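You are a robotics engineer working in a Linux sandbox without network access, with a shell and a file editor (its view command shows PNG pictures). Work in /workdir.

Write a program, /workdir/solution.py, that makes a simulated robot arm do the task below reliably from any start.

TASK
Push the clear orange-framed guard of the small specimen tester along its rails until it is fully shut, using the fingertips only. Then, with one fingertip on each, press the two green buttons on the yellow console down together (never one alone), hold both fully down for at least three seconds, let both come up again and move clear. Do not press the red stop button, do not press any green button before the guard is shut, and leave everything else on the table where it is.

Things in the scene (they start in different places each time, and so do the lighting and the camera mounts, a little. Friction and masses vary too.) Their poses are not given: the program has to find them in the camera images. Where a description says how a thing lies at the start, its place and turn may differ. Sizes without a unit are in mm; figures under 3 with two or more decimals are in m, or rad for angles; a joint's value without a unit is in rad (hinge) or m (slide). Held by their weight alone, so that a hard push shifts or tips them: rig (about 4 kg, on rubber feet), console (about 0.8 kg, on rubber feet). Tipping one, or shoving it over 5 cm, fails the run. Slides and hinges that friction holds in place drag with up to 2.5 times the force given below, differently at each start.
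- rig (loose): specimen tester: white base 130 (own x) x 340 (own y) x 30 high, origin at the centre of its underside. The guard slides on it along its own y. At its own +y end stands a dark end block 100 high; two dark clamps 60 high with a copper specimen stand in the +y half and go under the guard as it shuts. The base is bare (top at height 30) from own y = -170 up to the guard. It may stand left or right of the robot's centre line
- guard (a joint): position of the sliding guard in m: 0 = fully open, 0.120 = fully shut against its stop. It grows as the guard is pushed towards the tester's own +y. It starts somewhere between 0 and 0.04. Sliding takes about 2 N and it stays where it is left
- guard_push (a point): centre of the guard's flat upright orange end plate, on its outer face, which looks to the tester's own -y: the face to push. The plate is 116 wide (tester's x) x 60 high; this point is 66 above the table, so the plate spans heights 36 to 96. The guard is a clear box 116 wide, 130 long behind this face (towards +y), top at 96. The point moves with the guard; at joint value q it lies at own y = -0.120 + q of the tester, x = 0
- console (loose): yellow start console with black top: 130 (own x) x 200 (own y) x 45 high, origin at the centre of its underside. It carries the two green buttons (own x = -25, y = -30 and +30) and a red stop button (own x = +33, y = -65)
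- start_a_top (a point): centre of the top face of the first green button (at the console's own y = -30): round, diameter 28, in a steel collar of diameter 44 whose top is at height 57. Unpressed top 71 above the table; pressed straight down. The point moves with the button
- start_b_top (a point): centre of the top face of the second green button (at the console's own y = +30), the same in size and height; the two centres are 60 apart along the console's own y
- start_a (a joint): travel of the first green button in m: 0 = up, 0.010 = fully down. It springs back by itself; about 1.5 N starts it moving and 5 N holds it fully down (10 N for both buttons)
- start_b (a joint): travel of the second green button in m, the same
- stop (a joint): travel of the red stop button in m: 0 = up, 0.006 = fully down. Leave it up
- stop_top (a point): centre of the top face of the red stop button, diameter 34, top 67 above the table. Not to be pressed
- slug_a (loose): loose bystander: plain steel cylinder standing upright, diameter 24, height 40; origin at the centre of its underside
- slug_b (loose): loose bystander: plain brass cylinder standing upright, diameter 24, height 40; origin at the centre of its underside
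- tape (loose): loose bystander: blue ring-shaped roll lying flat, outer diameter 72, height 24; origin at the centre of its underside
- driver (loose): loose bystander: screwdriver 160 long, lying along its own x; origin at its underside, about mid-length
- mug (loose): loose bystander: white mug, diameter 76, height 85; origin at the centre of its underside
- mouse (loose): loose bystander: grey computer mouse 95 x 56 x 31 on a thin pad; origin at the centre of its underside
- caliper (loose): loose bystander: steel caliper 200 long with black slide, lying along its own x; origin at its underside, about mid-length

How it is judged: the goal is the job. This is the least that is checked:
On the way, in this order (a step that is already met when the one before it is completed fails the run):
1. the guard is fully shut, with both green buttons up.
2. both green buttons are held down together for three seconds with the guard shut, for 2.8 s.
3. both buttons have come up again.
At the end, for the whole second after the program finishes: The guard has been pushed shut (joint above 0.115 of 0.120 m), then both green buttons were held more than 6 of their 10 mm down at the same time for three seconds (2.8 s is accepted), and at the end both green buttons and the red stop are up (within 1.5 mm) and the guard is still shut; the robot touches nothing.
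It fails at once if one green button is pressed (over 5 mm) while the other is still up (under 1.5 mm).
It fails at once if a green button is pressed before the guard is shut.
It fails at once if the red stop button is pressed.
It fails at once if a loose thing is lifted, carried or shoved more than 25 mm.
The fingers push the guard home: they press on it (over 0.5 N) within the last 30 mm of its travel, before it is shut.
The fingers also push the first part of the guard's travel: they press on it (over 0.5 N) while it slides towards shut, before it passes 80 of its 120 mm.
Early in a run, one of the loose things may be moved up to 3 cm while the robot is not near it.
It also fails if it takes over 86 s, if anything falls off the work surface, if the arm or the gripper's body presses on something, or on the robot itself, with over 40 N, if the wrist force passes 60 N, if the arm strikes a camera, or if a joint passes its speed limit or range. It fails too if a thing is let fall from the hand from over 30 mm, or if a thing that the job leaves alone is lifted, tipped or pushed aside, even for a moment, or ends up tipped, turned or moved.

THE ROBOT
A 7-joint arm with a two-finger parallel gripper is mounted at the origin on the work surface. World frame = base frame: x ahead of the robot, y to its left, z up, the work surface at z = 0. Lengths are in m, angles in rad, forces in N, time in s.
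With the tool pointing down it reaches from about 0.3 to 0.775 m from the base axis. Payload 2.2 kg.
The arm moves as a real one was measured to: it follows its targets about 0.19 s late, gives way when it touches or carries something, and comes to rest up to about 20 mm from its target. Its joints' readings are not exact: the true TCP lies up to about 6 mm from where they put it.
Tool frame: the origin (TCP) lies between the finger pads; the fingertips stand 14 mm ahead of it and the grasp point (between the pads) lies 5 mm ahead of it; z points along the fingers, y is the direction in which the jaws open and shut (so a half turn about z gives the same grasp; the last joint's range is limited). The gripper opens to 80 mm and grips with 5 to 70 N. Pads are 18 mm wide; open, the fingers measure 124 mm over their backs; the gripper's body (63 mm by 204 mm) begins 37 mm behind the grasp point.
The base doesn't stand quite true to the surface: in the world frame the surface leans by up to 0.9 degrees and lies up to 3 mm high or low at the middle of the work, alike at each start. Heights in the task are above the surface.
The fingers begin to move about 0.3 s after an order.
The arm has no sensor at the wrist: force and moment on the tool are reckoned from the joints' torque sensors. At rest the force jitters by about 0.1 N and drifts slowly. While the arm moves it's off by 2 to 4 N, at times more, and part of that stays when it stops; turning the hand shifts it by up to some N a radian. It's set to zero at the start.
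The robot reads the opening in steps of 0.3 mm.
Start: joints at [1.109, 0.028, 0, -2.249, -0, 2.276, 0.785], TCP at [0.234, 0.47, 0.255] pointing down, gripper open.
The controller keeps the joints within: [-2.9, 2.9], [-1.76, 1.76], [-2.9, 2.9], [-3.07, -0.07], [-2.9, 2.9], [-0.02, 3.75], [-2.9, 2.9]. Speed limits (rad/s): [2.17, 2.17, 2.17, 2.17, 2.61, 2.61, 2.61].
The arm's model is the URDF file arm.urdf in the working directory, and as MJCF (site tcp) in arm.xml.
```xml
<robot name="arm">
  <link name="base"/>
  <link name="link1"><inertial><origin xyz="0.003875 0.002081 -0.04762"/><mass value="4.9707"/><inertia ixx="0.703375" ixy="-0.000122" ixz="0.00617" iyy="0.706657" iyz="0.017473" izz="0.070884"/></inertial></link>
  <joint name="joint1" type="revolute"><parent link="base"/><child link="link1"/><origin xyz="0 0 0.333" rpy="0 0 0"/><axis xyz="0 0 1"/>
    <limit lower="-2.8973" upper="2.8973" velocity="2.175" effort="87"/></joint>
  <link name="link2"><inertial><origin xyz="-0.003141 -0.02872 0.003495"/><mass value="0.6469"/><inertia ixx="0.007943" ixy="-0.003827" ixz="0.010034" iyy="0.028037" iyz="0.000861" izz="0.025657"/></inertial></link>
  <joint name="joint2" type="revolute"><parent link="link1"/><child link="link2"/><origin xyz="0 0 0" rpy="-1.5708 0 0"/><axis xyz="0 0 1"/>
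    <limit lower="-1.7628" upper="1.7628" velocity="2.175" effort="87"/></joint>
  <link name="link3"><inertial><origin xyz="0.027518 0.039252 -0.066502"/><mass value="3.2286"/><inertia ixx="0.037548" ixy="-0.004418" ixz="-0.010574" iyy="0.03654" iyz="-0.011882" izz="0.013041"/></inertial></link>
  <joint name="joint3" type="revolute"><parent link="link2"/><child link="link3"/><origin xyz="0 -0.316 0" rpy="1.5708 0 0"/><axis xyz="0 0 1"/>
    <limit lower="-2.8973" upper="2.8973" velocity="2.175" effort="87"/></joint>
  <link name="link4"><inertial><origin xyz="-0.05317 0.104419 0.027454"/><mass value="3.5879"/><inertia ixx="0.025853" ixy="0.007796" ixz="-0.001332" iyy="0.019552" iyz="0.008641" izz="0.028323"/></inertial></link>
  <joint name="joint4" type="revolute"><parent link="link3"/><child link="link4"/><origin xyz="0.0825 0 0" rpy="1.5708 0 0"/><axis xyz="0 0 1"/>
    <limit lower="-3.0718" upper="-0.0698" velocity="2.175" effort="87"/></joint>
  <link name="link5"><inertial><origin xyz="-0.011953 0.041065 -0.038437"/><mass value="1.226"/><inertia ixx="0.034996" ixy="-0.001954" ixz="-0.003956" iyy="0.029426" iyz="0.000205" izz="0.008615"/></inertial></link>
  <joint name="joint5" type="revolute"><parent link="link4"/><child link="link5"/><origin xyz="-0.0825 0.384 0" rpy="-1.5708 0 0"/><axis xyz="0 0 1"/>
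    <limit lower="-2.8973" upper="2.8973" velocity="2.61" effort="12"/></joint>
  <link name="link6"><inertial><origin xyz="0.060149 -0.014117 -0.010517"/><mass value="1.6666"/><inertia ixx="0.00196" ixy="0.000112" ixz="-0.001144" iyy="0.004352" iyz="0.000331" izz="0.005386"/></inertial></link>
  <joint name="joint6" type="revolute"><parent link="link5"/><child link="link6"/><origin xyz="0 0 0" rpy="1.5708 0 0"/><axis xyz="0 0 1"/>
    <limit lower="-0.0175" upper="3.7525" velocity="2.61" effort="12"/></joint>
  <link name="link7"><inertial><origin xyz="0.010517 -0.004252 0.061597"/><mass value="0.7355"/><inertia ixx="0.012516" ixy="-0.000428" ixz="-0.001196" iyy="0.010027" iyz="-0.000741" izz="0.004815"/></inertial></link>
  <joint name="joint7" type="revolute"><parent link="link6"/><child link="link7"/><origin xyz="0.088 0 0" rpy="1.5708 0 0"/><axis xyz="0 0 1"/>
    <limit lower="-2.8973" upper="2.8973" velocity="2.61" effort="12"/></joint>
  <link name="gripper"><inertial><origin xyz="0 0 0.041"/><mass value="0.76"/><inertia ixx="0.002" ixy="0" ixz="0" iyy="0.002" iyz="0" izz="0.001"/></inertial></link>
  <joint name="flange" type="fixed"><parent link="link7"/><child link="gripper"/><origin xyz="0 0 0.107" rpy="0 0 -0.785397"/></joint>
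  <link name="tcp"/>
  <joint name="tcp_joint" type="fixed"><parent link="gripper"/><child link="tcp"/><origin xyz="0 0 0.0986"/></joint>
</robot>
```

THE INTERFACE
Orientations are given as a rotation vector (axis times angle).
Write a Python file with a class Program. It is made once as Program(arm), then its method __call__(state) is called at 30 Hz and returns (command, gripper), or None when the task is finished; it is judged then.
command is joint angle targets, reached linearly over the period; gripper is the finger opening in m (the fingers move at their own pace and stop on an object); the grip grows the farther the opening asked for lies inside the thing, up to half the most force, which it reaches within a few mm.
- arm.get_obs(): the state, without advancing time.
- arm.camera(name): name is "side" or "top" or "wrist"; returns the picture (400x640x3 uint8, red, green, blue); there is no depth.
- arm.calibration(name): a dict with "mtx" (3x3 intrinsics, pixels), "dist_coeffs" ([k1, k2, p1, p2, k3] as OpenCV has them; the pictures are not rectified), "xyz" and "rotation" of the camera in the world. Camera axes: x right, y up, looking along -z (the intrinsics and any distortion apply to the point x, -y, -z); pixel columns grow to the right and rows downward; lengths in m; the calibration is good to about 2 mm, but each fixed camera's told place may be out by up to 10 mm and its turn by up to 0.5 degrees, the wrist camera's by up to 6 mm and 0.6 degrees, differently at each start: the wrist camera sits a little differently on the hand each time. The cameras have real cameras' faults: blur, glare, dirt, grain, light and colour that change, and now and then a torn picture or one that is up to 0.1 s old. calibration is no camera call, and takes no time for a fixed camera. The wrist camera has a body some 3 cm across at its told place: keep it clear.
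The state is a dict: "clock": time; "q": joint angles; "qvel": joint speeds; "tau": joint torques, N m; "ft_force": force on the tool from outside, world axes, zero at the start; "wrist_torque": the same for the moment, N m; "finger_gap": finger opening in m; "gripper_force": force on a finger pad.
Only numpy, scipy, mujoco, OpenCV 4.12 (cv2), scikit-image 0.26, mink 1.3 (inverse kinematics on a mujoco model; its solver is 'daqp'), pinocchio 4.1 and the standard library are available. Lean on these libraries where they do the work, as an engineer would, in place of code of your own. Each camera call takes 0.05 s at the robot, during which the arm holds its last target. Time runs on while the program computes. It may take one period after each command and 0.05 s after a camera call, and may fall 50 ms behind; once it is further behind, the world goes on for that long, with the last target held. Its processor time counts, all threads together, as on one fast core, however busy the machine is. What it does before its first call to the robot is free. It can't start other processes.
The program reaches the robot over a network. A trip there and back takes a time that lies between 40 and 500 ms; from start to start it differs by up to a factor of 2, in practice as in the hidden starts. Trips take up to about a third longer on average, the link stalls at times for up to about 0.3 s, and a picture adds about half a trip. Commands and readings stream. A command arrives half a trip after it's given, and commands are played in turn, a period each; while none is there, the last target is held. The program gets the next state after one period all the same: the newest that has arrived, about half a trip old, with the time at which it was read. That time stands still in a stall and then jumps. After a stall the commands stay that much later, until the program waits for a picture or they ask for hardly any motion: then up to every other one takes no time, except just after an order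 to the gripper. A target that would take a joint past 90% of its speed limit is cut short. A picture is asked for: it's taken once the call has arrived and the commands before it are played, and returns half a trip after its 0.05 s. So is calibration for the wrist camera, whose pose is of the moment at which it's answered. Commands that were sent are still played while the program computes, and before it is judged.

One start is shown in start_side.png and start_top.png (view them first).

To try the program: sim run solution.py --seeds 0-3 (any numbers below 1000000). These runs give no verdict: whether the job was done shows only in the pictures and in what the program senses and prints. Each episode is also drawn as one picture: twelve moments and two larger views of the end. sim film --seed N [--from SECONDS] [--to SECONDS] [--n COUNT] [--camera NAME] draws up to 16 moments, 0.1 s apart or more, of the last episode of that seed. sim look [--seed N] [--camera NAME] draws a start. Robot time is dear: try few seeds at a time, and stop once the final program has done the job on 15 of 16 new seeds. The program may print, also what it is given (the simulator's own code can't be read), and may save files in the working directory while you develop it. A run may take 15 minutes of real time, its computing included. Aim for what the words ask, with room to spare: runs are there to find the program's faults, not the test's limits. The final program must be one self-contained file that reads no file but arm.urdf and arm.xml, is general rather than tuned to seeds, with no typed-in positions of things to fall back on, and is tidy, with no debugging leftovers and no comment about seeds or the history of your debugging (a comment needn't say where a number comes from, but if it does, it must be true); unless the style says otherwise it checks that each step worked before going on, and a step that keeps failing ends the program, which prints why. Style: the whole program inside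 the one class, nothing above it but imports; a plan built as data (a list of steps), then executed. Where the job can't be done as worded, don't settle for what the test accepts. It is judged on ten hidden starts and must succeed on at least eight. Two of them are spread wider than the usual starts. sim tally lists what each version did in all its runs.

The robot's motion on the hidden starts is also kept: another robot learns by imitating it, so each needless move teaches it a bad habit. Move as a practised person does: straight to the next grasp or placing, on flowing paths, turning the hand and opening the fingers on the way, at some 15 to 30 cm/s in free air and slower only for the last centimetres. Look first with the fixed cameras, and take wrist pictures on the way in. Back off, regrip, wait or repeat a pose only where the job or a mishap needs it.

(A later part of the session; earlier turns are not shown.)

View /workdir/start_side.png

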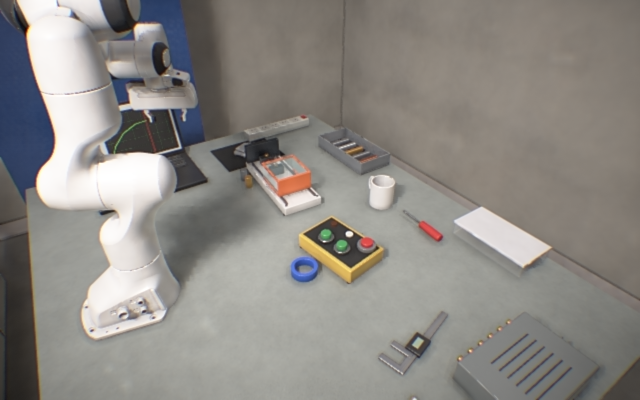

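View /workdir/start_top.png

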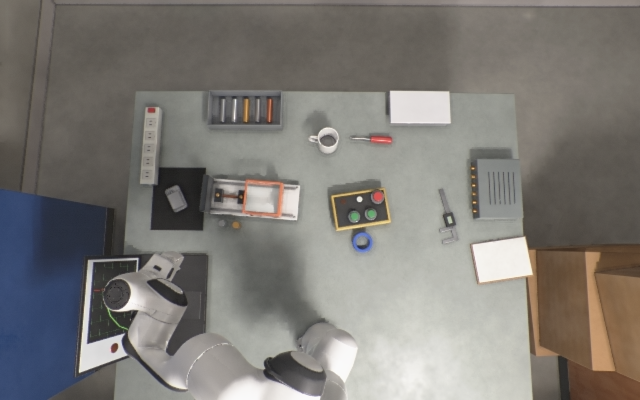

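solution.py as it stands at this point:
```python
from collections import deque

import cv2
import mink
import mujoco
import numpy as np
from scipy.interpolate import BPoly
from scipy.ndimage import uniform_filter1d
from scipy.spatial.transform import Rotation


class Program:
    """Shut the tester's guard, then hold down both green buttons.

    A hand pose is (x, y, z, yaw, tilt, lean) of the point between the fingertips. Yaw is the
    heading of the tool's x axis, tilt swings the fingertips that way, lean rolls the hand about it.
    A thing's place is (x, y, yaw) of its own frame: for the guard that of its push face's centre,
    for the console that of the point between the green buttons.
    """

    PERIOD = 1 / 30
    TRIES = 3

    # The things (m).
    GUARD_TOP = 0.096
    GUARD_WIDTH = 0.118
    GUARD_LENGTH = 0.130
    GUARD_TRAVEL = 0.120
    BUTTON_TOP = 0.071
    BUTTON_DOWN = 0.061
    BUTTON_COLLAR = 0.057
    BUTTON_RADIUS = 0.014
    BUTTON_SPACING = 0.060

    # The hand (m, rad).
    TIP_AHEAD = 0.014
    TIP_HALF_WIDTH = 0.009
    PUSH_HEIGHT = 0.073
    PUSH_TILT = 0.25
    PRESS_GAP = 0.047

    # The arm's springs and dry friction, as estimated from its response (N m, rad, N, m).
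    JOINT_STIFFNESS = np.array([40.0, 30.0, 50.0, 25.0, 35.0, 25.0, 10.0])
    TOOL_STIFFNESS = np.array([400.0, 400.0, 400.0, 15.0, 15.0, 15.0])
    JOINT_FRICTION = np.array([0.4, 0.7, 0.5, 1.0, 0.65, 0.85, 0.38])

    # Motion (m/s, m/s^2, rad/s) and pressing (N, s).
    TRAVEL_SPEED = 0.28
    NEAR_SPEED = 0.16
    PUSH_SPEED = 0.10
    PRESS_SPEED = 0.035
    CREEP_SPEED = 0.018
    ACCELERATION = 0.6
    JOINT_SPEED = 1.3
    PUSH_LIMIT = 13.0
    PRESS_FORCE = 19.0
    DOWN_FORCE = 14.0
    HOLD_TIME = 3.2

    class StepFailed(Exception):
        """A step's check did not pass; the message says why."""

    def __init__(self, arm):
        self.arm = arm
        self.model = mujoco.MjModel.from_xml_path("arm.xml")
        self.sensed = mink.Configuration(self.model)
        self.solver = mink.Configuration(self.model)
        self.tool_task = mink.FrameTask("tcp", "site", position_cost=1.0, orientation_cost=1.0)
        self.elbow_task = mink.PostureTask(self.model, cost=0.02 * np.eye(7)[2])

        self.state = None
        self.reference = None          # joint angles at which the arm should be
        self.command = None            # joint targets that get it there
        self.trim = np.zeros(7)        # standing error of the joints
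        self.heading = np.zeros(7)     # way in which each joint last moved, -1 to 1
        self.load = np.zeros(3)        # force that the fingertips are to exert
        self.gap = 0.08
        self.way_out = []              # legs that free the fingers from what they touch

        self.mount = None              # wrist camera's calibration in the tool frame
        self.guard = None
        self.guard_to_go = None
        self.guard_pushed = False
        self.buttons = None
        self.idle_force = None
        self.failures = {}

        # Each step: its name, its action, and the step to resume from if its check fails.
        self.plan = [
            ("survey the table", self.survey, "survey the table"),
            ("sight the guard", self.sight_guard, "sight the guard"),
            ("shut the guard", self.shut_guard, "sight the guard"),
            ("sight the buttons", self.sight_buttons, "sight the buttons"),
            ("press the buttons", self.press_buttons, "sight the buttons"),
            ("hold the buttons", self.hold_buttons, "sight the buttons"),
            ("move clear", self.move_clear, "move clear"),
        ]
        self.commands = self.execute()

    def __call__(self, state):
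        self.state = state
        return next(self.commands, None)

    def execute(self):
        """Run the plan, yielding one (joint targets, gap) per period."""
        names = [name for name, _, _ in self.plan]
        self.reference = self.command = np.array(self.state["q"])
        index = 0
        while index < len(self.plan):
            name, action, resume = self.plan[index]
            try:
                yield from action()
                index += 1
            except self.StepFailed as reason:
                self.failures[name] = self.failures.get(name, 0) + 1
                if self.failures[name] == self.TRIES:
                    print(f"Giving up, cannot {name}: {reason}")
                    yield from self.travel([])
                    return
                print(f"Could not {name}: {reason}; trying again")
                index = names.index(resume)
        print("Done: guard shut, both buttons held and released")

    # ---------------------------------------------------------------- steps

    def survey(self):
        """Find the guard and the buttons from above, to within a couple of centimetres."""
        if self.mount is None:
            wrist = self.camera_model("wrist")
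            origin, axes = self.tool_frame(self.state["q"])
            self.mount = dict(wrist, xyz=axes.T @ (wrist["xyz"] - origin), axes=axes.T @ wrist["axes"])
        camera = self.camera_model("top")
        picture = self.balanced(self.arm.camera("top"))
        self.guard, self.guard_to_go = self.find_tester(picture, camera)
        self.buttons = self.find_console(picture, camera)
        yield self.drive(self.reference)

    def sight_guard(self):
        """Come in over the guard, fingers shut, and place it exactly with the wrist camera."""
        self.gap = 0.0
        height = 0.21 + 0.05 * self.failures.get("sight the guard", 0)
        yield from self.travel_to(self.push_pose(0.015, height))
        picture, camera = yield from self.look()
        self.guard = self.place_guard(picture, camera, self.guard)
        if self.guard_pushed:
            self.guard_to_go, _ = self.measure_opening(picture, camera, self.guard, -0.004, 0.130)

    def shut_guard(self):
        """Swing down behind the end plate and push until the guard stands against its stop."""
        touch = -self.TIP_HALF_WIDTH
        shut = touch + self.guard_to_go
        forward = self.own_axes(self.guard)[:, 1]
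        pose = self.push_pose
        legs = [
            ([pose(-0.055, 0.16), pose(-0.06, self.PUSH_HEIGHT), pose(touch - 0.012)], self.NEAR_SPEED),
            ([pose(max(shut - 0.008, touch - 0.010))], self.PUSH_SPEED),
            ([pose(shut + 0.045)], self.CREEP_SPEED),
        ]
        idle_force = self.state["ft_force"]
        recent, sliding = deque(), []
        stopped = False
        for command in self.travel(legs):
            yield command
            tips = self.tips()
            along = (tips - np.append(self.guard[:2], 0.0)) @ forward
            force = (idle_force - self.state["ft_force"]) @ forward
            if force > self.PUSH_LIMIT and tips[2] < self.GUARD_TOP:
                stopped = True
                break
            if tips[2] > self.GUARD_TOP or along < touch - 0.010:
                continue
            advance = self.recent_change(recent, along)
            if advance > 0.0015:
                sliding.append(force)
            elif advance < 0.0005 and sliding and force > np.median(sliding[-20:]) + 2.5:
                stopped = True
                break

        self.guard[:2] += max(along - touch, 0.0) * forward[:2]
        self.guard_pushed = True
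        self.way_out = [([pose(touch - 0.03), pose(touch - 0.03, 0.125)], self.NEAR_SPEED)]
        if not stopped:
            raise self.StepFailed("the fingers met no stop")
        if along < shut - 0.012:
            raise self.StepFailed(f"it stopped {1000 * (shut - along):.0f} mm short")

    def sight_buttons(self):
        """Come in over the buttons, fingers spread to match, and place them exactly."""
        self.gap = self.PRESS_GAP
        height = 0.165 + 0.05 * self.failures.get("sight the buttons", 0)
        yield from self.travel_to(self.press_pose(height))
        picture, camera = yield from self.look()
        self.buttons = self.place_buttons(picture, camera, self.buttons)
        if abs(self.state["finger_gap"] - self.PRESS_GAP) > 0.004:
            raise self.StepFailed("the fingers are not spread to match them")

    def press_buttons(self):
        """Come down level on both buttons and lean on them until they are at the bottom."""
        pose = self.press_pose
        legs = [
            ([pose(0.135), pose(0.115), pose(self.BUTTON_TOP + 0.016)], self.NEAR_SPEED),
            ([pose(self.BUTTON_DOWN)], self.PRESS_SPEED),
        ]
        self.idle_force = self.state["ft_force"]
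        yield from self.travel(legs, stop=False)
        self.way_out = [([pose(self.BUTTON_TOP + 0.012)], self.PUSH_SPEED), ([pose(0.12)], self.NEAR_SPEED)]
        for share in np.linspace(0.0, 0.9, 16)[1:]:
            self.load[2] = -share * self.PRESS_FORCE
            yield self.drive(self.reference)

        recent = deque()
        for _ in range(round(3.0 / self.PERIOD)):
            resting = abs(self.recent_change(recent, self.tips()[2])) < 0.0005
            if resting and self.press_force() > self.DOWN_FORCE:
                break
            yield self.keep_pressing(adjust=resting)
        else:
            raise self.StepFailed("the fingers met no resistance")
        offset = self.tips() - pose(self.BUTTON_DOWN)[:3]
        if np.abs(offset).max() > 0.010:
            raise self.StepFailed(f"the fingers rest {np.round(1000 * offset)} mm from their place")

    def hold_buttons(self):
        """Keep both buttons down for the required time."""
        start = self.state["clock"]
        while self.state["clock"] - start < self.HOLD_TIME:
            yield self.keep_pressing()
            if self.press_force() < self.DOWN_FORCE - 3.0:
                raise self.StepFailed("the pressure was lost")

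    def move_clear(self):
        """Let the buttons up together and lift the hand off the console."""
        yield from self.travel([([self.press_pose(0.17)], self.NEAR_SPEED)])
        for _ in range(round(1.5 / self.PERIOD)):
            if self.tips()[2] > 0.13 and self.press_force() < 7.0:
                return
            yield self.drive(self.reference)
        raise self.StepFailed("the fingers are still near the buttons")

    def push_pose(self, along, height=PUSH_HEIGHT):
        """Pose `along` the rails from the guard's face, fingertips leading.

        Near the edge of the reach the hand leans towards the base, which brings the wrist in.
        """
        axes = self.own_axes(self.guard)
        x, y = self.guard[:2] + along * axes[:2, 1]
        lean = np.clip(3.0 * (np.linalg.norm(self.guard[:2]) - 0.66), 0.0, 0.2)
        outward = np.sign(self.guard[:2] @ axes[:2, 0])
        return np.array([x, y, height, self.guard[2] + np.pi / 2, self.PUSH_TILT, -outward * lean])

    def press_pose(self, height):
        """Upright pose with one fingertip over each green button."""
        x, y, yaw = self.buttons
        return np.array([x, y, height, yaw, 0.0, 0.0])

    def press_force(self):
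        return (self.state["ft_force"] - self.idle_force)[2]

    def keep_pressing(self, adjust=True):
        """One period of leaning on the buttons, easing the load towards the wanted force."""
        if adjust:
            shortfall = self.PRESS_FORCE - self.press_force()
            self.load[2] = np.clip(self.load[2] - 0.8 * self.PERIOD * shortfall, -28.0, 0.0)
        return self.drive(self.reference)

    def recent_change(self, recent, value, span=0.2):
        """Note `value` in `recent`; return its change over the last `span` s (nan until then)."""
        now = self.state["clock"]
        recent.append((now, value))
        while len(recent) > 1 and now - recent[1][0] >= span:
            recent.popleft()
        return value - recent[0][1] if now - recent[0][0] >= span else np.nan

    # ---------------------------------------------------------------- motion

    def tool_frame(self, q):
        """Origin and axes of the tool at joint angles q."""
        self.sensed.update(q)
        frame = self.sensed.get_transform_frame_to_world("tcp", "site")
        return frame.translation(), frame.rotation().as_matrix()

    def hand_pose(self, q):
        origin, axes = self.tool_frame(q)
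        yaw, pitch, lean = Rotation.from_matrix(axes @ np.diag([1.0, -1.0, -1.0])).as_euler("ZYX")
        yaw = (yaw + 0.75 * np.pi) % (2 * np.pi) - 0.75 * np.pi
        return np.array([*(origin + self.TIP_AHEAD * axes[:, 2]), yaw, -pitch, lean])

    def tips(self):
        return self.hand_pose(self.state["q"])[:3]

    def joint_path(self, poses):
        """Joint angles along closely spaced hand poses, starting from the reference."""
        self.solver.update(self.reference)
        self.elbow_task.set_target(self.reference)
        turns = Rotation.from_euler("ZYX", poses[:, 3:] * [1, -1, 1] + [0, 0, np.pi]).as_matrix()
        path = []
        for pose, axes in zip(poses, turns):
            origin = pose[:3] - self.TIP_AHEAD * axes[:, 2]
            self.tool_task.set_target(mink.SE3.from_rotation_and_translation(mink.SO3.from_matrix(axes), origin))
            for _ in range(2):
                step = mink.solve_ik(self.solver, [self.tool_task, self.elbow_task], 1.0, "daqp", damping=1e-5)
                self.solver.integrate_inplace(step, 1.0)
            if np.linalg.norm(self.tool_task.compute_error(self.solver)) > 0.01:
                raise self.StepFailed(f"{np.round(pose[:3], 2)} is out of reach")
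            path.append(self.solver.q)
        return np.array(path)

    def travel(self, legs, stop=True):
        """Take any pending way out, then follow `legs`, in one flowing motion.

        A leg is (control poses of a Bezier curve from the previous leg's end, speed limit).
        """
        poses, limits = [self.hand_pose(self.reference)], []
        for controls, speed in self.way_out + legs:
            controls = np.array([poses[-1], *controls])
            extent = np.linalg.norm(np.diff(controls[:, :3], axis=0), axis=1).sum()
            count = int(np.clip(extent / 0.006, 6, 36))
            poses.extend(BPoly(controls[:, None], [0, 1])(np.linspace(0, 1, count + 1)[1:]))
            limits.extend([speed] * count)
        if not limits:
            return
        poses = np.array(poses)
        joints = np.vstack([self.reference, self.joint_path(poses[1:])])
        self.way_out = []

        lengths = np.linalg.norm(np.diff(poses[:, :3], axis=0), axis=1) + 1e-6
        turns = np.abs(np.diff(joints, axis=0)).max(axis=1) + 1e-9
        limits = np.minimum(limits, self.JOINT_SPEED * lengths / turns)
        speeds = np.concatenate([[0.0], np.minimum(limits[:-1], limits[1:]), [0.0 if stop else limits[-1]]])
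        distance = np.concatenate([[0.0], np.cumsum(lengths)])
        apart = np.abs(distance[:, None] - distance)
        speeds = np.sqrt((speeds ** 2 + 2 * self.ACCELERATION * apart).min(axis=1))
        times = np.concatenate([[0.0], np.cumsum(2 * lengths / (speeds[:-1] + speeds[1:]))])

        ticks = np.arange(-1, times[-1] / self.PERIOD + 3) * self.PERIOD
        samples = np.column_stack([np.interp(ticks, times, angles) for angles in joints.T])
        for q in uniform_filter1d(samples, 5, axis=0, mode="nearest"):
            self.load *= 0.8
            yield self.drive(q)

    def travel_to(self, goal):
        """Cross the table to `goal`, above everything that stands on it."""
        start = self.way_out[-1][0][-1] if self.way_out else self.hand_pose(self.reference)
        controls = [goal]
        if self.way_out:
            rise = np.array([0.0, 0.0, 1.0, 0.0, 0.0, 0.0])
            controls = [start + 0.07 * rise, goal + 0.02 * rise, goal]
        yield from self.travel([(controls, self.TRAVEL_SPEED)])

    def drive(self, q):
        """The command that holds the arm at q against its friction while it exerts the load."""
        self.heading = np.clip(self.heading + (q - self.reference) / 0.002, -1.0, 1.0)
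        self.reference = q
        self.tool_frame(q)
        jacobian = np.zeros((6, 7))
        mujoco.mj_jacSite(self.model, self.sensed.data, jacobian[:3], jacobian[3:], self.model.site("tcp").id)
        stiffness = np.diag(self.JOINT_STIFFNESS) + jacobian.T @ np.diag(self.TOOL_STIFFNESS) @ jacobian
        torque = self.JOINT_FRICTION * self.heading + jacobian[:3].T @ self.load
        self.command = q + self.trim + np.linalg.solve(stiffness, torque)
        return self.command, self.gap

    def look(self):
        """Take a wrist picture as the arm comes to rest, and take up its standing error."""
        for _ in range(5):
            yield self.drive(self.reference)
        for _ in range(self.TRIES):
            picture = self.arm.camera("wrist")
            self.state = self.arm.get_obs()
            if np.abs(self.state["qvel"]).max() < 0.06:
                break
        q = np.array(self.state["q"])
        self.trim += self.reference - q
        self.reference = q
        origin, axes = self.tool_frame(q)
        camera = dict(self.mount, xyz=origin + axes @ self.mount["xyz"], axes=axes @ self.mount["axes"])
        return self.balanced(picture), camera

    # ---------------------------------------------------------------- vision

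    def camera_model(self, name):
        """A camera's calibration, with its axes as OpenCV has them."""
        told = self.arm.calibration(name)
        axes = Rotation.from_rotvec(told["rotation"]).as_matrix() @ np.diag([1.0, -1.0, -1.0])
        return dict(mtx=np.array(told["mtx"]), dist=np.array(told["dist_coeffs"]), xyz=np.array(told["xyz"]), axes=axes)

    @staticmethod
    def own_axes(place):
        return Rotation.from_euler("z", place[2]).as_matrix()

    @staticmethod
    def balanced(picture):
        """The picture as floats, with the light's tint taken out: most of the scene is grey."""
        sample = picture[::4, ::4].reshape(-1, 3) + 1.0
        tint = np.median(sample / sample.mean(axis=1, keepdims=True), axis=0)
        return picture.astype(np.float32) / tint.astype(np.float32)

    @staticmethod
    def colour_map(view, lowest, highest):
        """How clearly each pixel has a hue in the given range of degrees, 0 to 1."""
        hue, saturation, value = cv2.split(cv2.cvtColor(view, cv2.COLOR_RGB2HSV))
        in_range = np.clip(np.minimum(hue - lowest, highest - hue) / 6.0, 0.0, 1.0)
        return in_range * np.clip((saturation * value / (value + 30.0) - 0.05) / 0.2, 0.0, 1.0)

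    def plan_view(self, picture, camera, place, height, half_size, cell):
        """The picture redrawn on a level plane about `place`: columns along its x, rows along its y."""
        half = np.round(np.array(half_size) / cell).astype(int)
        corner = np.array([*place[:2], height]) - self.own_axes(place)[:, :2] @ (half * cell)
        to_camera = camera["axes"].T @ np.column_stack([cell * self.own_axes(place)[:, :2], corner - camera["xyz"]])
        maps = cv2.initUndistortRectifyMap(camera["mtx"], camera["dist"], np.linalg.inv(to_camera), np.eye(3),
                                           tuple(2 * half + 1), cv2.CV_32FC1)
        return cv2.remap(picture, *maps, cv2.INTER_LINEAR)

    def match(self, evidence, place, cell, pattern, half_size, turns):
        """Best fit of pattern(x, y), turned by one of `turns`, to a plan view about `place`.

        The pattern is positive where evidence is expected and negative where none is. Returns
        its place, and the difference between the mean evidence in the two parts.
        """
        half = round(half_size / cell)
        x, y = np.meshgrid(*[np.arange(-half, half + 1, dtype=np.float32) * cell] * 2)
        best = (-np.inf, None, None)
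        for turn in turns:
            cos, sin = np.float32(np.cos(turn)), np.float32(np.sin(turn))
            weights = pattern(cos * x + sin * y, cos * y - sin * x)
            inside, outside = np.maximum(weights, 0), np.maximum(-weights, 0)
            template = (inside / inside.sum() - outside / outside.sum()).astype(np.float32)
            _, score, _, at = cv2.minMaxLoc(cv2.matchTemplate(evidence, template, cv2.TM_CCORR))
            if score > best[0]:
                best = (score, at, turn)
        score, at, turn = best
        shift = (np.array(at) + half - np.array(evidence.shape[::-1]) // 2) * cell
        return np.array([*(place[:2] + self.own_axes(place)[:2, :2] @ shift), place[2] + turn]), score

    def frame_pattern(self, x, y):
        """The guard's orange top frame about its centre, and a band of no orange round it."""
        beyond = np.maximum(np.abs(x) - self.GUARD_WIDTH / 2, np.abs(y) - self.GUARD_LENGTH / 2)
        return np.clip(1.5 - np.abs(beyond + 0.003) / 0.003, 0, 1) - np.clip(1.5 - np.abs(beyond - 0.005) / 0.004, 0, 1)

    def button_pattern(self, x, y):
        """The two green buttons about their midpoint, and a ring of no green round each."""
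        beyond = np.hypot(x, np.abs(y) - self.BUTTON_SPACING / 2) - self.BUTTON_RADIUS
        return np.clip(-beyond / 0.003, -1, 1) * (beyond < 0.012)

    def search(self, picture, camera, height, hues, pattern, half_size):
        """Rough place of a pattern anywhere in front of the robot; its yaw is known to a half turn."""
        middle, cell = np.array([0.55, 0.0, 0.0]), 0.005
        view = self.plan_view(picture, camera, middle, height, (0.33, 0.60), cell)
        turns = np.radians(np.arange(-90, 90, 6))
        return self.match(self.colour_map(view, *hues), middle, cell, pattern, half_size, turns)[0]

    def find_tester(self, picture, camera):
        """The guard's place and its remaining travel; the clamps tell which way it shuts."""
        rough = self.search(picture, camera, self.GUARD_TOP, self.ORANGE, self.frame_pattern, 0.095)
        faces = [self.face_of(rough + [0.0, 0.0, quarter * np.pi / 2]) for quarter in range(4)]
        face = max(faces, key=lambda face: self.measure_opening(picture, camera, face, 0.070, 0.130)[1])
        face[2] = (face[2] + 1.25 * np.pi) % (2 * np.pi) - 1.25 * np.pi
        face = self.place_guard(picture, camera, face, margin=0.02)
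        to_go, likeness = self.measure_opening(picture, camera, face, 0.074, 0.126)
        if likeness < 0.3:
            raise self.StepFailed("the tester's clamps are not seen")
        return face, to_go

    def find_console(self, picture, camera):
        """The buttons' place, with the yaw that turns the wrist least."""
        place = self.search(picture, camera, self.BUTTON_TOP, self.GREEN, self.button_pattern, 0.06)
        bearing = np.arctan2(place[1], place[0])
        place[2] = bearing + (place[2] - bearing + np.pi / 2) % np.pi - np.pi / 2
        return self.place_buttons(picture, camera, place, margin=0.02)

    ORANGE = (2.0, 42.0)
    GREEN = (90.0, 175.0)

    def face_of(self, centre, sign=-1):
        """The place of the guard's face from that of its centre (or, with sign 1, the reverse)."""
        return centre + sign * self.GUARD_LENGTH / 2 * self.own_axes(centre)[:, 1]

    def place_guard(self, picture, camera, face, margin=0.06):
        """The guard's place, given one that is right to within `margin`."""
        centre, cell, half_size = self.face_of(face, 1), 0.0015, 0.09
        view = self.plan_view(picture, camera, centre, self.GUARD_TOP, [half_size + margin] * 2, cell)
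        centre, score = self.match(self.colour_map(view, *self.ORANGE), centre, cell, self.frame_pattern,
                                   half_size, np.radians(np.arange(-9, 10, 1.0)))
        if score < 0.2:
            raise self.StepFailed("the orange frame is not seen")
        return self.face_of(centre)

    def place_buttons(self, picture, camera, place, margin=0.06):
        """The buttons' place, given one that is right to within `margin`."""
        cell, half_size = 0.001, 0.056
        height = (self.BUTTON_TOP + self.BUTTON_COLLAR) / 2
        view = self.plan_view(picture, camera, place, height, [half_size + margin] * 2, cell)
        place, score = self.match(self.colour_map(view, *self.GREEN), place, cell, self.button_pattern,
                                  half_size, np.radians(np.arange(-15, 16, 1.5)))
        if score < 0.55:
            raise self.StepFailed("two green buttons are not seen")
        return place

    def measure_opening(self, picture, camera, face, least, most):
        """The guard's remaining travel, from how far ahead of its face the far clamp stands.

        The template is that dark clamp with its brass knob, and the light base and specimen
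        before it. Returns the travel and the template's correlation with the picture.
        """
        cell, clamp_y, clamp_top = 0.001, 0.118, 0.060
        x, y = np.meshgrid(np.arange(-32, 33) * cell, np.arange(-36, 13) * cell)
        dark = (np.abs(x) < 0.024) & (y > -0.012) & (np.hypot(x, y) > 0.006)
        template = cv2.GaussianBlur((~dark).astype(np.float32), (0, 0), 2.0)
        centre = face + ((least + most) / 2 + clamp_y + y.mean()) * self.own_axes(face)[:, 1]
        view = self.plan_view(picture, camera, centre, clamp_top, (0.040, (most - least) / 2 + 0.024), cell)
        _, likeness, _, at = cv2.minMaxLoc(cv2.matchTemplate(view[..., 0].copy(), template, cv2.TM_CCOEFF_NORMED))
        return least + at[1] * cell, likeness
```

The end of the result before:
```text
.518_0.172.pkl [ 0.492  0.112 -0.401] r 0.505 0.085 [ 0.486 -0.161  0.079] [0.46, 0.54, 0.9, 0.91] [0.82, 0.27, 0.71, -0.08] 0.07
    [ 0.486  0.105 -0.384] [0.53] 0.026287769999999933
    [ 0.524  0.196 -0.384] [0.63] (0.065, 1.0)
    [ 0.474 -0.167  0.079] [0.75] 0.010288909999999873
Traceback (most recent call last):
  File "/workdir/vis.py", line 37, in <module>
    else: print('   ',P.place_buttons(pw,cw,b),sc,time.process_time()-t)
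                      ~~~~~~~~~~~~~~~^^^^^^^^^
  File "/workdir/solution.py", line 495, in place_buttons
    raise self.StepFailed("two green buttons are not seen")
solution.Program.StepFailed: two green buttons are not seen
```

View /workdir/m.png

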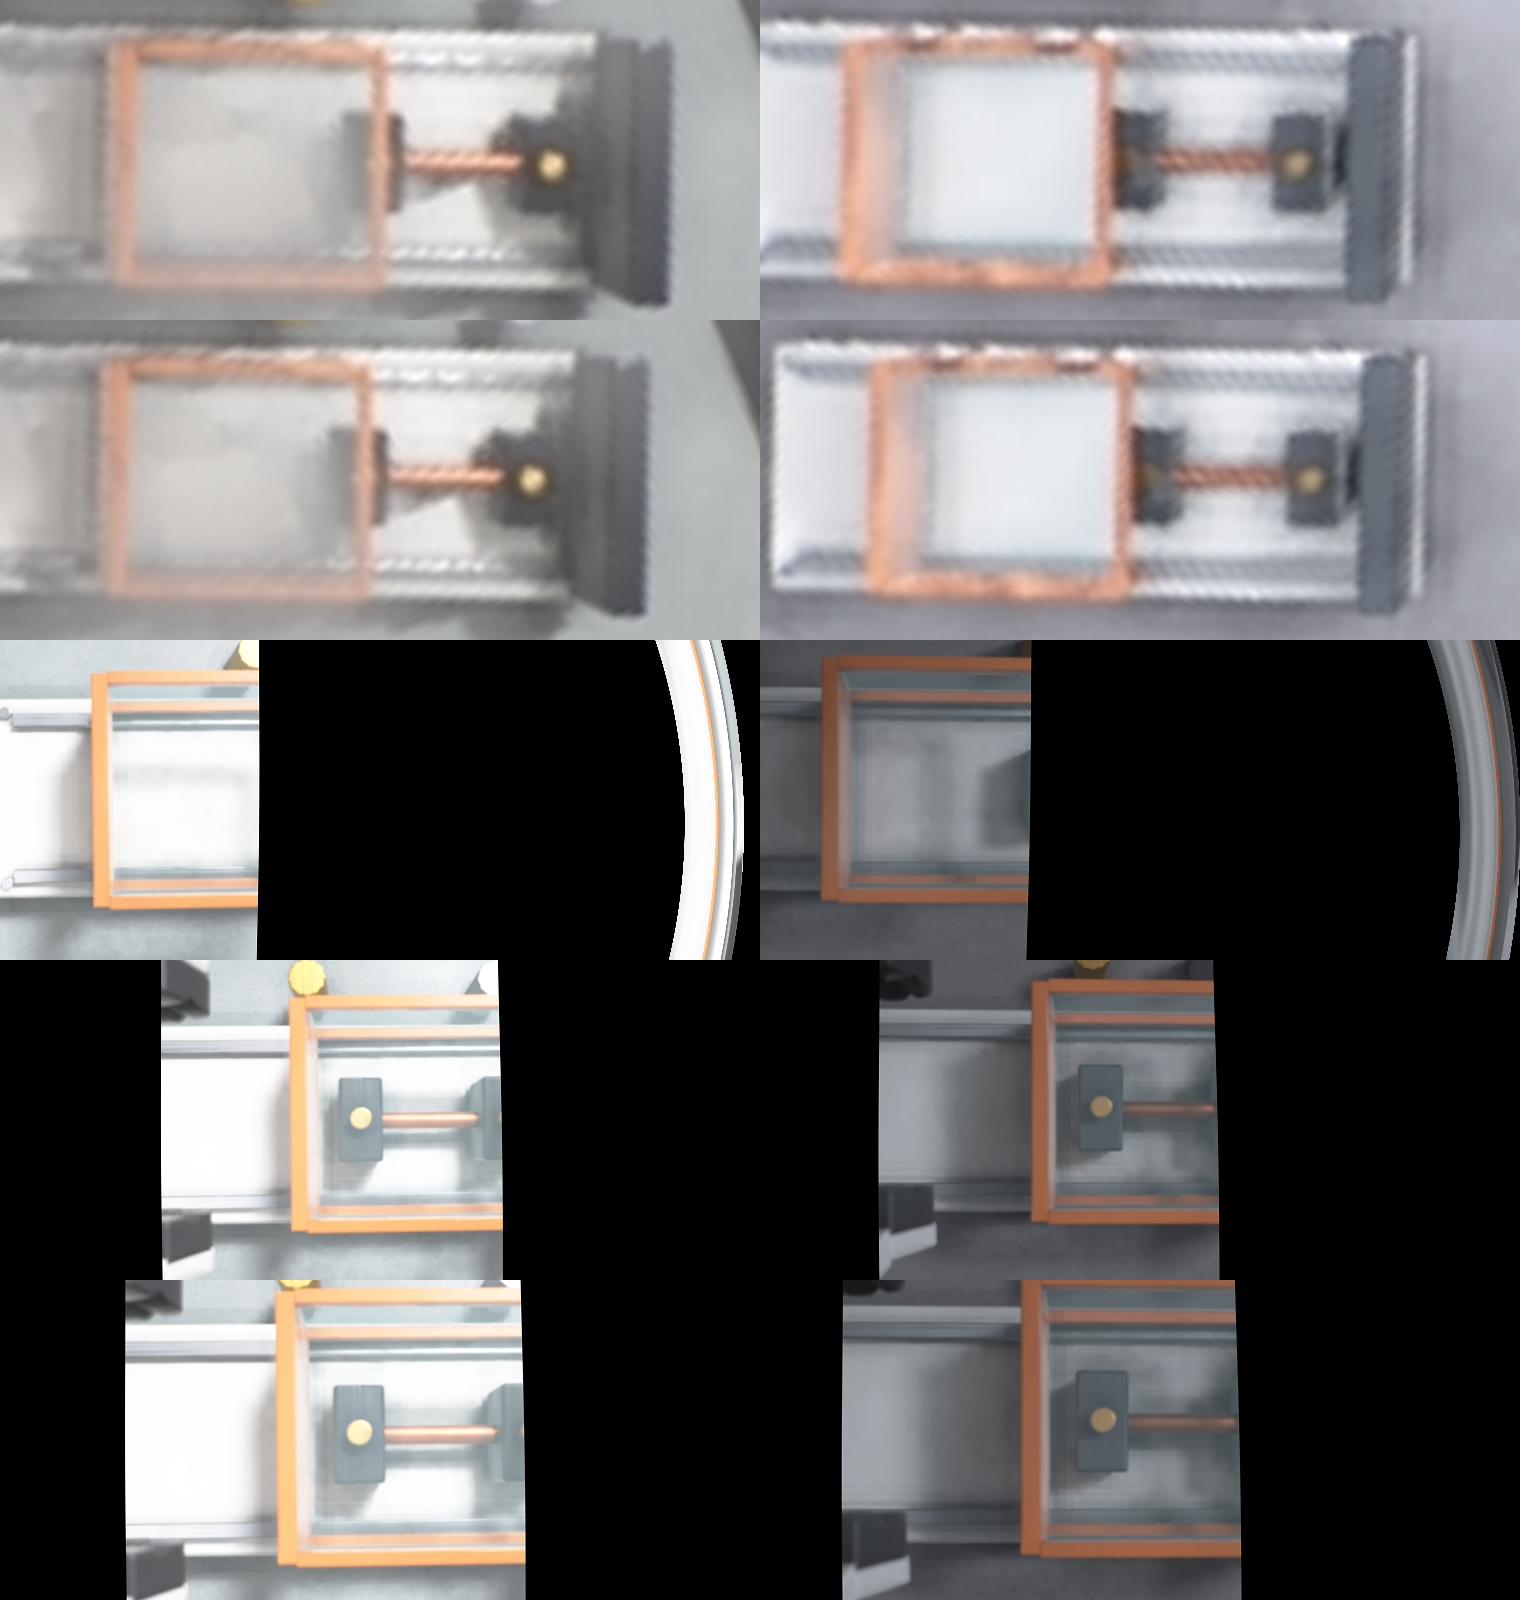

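```bash
cd /workdir; python - <<'E'
s=open('solution.py').read()
i=s.index('    def measure_opening')
s=s[:i]+'''    def measure_opening(self, picture, camera, face, least, most):
        """The guard's remaining travel, from how far ahead of its face the specimen lies.

        The template is the far part of the copper specimen and the brass knob on the clamp
        beyond it. Returns the travel and the template's correlation with the picture.
        """
        cell, knob_y, height = 0.001, 0.118, 0.060
        x, y = np.meshgrid(np.arange(-18, 19) * cell, np.arange(-48, 21) * cell)
        warm = (np.hypot(x, y) < 0.0065) | ((np.abs(x) < 0.004) & (y < -0.012))
        template = cv2.GaussianBlur(warm.astype(np.float32), (0, 0), 2.5)
        centre = face + ((least + most) / 2 + knob_y + y.mean()) * self.own_axes(face)[:, 1]
        view = self.plan_view(picture, camera, centre, height, (0.028, (most - least) / 2 + 0.034), cell)
        fits = cv2.matchTemplate(view[..., 0] - view[..., 2], template, cv2.TM_CCOEFF_NORMED)
        _, likeness, _, at = cv2.minMaxLoc(fits)
        return least + at[1] * cell, likeness
'''
s=s.replace('''        return in_range * np.clip((saturation * value / (value + 30.0) - 0.05) / 0.2, 0.0, 1.0)
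''','''        strength = in_range * np.maximum(saturation * value / (value + 30.0) - 0.04, 0.0)
        return np.minimum(strength / float(np.clip(0.4 * strength.max(), 0.08, 0.2)), 1.0)
''')
open('solution.py','w').write(s)
E
python vis.py
```

```text
.518_0.172.pkl [ 0.491  0.113 -0.401] r 0.504 0.103 [ 0.486 -0.161  0.079] [0.56, 0.64, 0.89, 0.89] [0.91, 0.33, 0.25, 0.2] 0.07
    [ 0.485  0.104 -0.384] [0.53] 0.02602757900000019
    [ 0.524  0.196 -0.384] [0.63] (0.0, 0.6984632611274719)
    [ 0.473 -0.166  0.079] [0.92] 0.010194278000000168
    [ 0.476 -0.167  0.052] [0.7] 0.010184077999999985
566_-0.268.pkl [ 0.593 -0.327  0.436] r 0.677 0.094 [0.477 0.183 0.105] [0.69, 0.71, 0.82, 0.85] [0.89, 0.2, 0.17, 0.17] 0.06
    [ 0.596 -0.354  0.454] [0.5] 0.025727080000000013
    [ 0.551 -0.259  0.454] [0.49] (-0.002, 0.7434184551239014)
    [0.484 0.173 0.105] [0.98] 0.01058275799999997
    [0.484 0.174 0.105] [0.94] 0.010370137000000001
.566_0.160.pkl [ 0.554  0.094 -0.122] r 0.562 0.097 [ 0.637 -0.177 -0.209] [0.6, 0.44, 0.81, 0.81] [0.86, 0.47, 0.21, 0.27] 0.06
    [ 0.554  0.084 -0.087] [0.57] 0.025191739000000046
    [ 0.564  0.179 -0.087] [0.6] (0.09, 0.99378901720047)
    [ 0.618 -0.178 -0.209] [0.94] 0.009911876999999958
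    [ 0.617 -0.176 -0.236] [0.89] 0.010743437999999994
9213994978.pkl [ 0.58  -0.382  0.07 ] r 0.694 0.074 [ 0.486  0.116 -0.131] [0.59, 0.45, 0.91, 0.91] [0.52, 0.24, 0.17, 0.09] 0.07
9213994995.pkl [ 0.554  0.094 -0.122] r 0.562 0.097 [ 0.637 -0.177 -0.209] [0.6, 0.44, 0.81, 0.81] [0.86, 0.47, 0.21, 0.27] 0.07
9213995065.pkl [ 0.593 -0.327  0.436] r 0.677 0.094 [0.477 0.183 0.105] [0.69, 0.71, 0.82, 0.85] [0.89, 0.2, 0.17, 0.17] 0.06
9213996116.pkl [ 0.491  0.113 -0.401] r 0.504 0.103 [ 0.486 -0.161  0.079] [0.56, 0.64, 0.89, 0.89] [0.91, 0.33, 0.25, 0.2] 0.06
ics/look_1.png [ 0.603 -0.332  0.454] r 0.688 0.094 [0.477 0.176 0.131] [0.67, 0.7, 0.85, 0.85] [0.89, 0.33, 0.19, 0.17] 0.06
cs/look_10.png [ 0.408 -0.402 -0.209] r 0.572 0.095 [ 0.545  0.089 -0.34 ] [0.52, 0.51, 0.82, 0.83] [0.87, 0.19, 0.2, 0.36] 0.07
cs/look_11.png [ 0.512  0.112 -0.192] r 0.525 0.092 [ 0.468 -0.202 -0.026] [0.52, 0.43, 0.92, 0.94] [0.87, 0.23, 0.25, 0.33] 0.07
cs/look_12.png [ 0.512  0.127 -0.227] r 0.528 0.099 [ 0.378 -0.212 -0.183] [0.55, 0.47, 0.8, 0.82] [0.84, 0.3, 0.17, 0.25] 0.07
cs/look_13.png [ 0.466 -0.221 -0.14 ] r 0.516 0.084 [ 0.498  0.257 -0.367] [0.54, 0.47, 0.9, 0.95] [0.9, 0.16, 0.3, 0.27] 0.07
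cs/look_14.png [ 0.632  0.017 -0.157] r 0.632 0.081 [ 0.482 -0.278  0.079] [0.52, 0.6, 0.81, 0.81] [0.84, 0.3, 0.29, 0.2] 0.07
cs/look_15.png [ 0.441  0.033 -0.14 ] r 0.442 0.117 [ 0.348 -0.301  0.262] [0.56, 0.45, 0.87, 0.89] [0.91, 0.31, 0.38, 0.38] 0.07
cs/look_16.png [ 0.4   -0.236 -0.175] r 0.464 0.11 [ 0.421  0.315 -0.052] [0.55, 0.67, 0.87, 0.87] [0.92, 0.3, 0.14, 0.36] 0.07
cs/look_17.png [ 0.566 -0.226  0.471] r 0.609 0.109 [0.386 0.226 0.628] [0.56, 0.55, 0.81, 0.8] [0.92, 0.38, 0.13, 0.26] 0.07
cs/look_18.png [ 0.474  0.152 -0.035] r 0.498 0.12 [ 0.459 -0.142  0.236] [0.59, 0.55, 0.91, 0.92] [0.91, 0.23, 0.2, 0.3] 0.06
cs/look_19.png [ 0.532  0.112 -0.297] r 0.544 0.093 [ 0.523 -0.223 -0.183] [0.57, 0.48, 0.8, 0.82] [0.88, 0.4, 0.43, 0.21] 0.07
ics/look_2.png [ 0.544  0.101 -0.122] r 0.553 0.099 [ 0.62  -0.165 -0.236] [0.57, 0.48, 0.82, 0.83] [0.85, 0.51, 0.35, 0.48] 0.06
cs/look_20.png [ 0.509  0.077 -0.122] r 0.514 0.106 [ 0.471 -0.155 -0.471] [0.56, 0.6, 0.92, 0.92] [0.91, 0.08, 0.17, 0.23] 0.07
cs/look_21.png [ 0.436 -0.431  0.052] r 0.613 0.115 [ 0.436  0.057 -0.052] [0.59, 0.4, 0.89, 0.9] [0.91, 0.14, 0.3, 0.29] 0.07
cs/look_22.png [ 0.622 -0.369  0.401] r 0.723 0.103 [0.536 0.164 0.131] [0.58, 0.42, 0.89, 0.9] [0.86, 0.55, 0.36, 0.14] 0.07
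cs/look_23.png [0.642 0.129 0.07 ] r 0.655 0.087 [ 0.565 -0.208 -0.183] [0.53, 0.39, 0.91, 0.93] [0.67, 0.28, 0.13, 0.26] 0.07
cs/look_24.png [ 0.589 -0.    -0.297] r 0.589 0.116 [ 0.484 -0.264 -0.314] [0.51, 0.43, 0.88, 0.93] [0.86, 0.31, 0.4, 0.54] 0.07
cs/look_25.png [ 0.606 -0.299 -0.087] r 0.676 0.083 [0.618 0.229 0.393] [0.5, 0.38, 0.87, 0.88] [0.59, 0.29, 0.3, 0.09] 0.07
cs/look_26.png [ 0.569  0.051 -0.192] r 0.571 0.096 [ 0.563 -0.278 -0.393] [0.57, 0.43, 0.9, 0.9] [0.86, 0.34, 0.39, 0.18] 0.07
cs/look_27.png [ 0.524 -0.038 -0.297] r 0.525 0.121 [ 0.369 -0.242 -0.497] [0.63, 0.64, 0.95, 0.95] [0.88, 0.2, 0.24, 0.41] 0.06
cs/look_28.png [0.46  0.069 0.209] r 0.465 0.092 [ 0.465 -0.214  0.052] [0.48, 0.5, 0.83, 0.84] [0.83, 0.32, 0.28, 0.37] 0.07
cs/look_29.png [ 0.508  0.051 -0.436] r 0.510 0.107 [ 0.431 -0.203 -0.602] [0.57, 0.57, 0.84, 0.85] [0.87, 0.14, 0.25, 0.07] 0.06
ics/look_3.png [ 0.595 -0.389  0.175] r 0.711 0.109 [ 0.5    0.106 -0.157] [0.57, 0.44, 0.9, 0.91] [0.9, 0.35, 0.12, 0.26] 0.07
cs/look_30.png [ 0.521 -0.201 -0.192] r 0.559 0.091 [ 0.576  0.242 -0.209] [0.58, 0.62, 0.91, 0.92] [0.81, 0.5, 0.29, 0.45] 0.07
ics/look_4.png [0.448 0.134 0.052] r 0.468 0.109 [ 0.51  -0.156  0.052] [0.61, 0.59, 0.93, 0.93] [0.88, 0.41, 0.22, 0.37] 0.07
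ics/look_5.png [ 0.593 -0.325  0.087] r 0.676 0.114 [ 0.531  0.223 -0.131] [0.62, 0.54, 0.87, 0.89] [0.88, 0.22, 0.16, 0.11] 0.07
ics/look_6.png [ 0.502 -0.015 -0.157] r 0.502 0.105 [ 0.51  -0.298 -0.209] [0.5, 0.54, 0.9, 0.92] [0.87, 0.46, 0.28, 0.45] 0.07
ics/look_7.png [0.666 0.152 0.122] r 0.683 0.08 [ 0.542 -0.138 -0.052] [0.49, 0.38, 0.86, 0.87] [0.84, 0.36, 0.26, 0.65] 0.07
ics/look_8.png [ 0.413 -0.281 -0.297] r 0.500 0.103 [ 0.619  0.151 -0.471] [0.56, 0.42, 0.83, 0.85] [0.9, 0.26, 0.22, 0.31] 0.07
ics/look_9.png [ 0.509  0.159 -0.297] r 0.534 0.112 [ 0.505 -0.136 -0.105] [0.51, 0.46, 0.95, 0.96] [0.86, 0.21, 0.22, 0.3] 0.07
```

View /workdir/m.png

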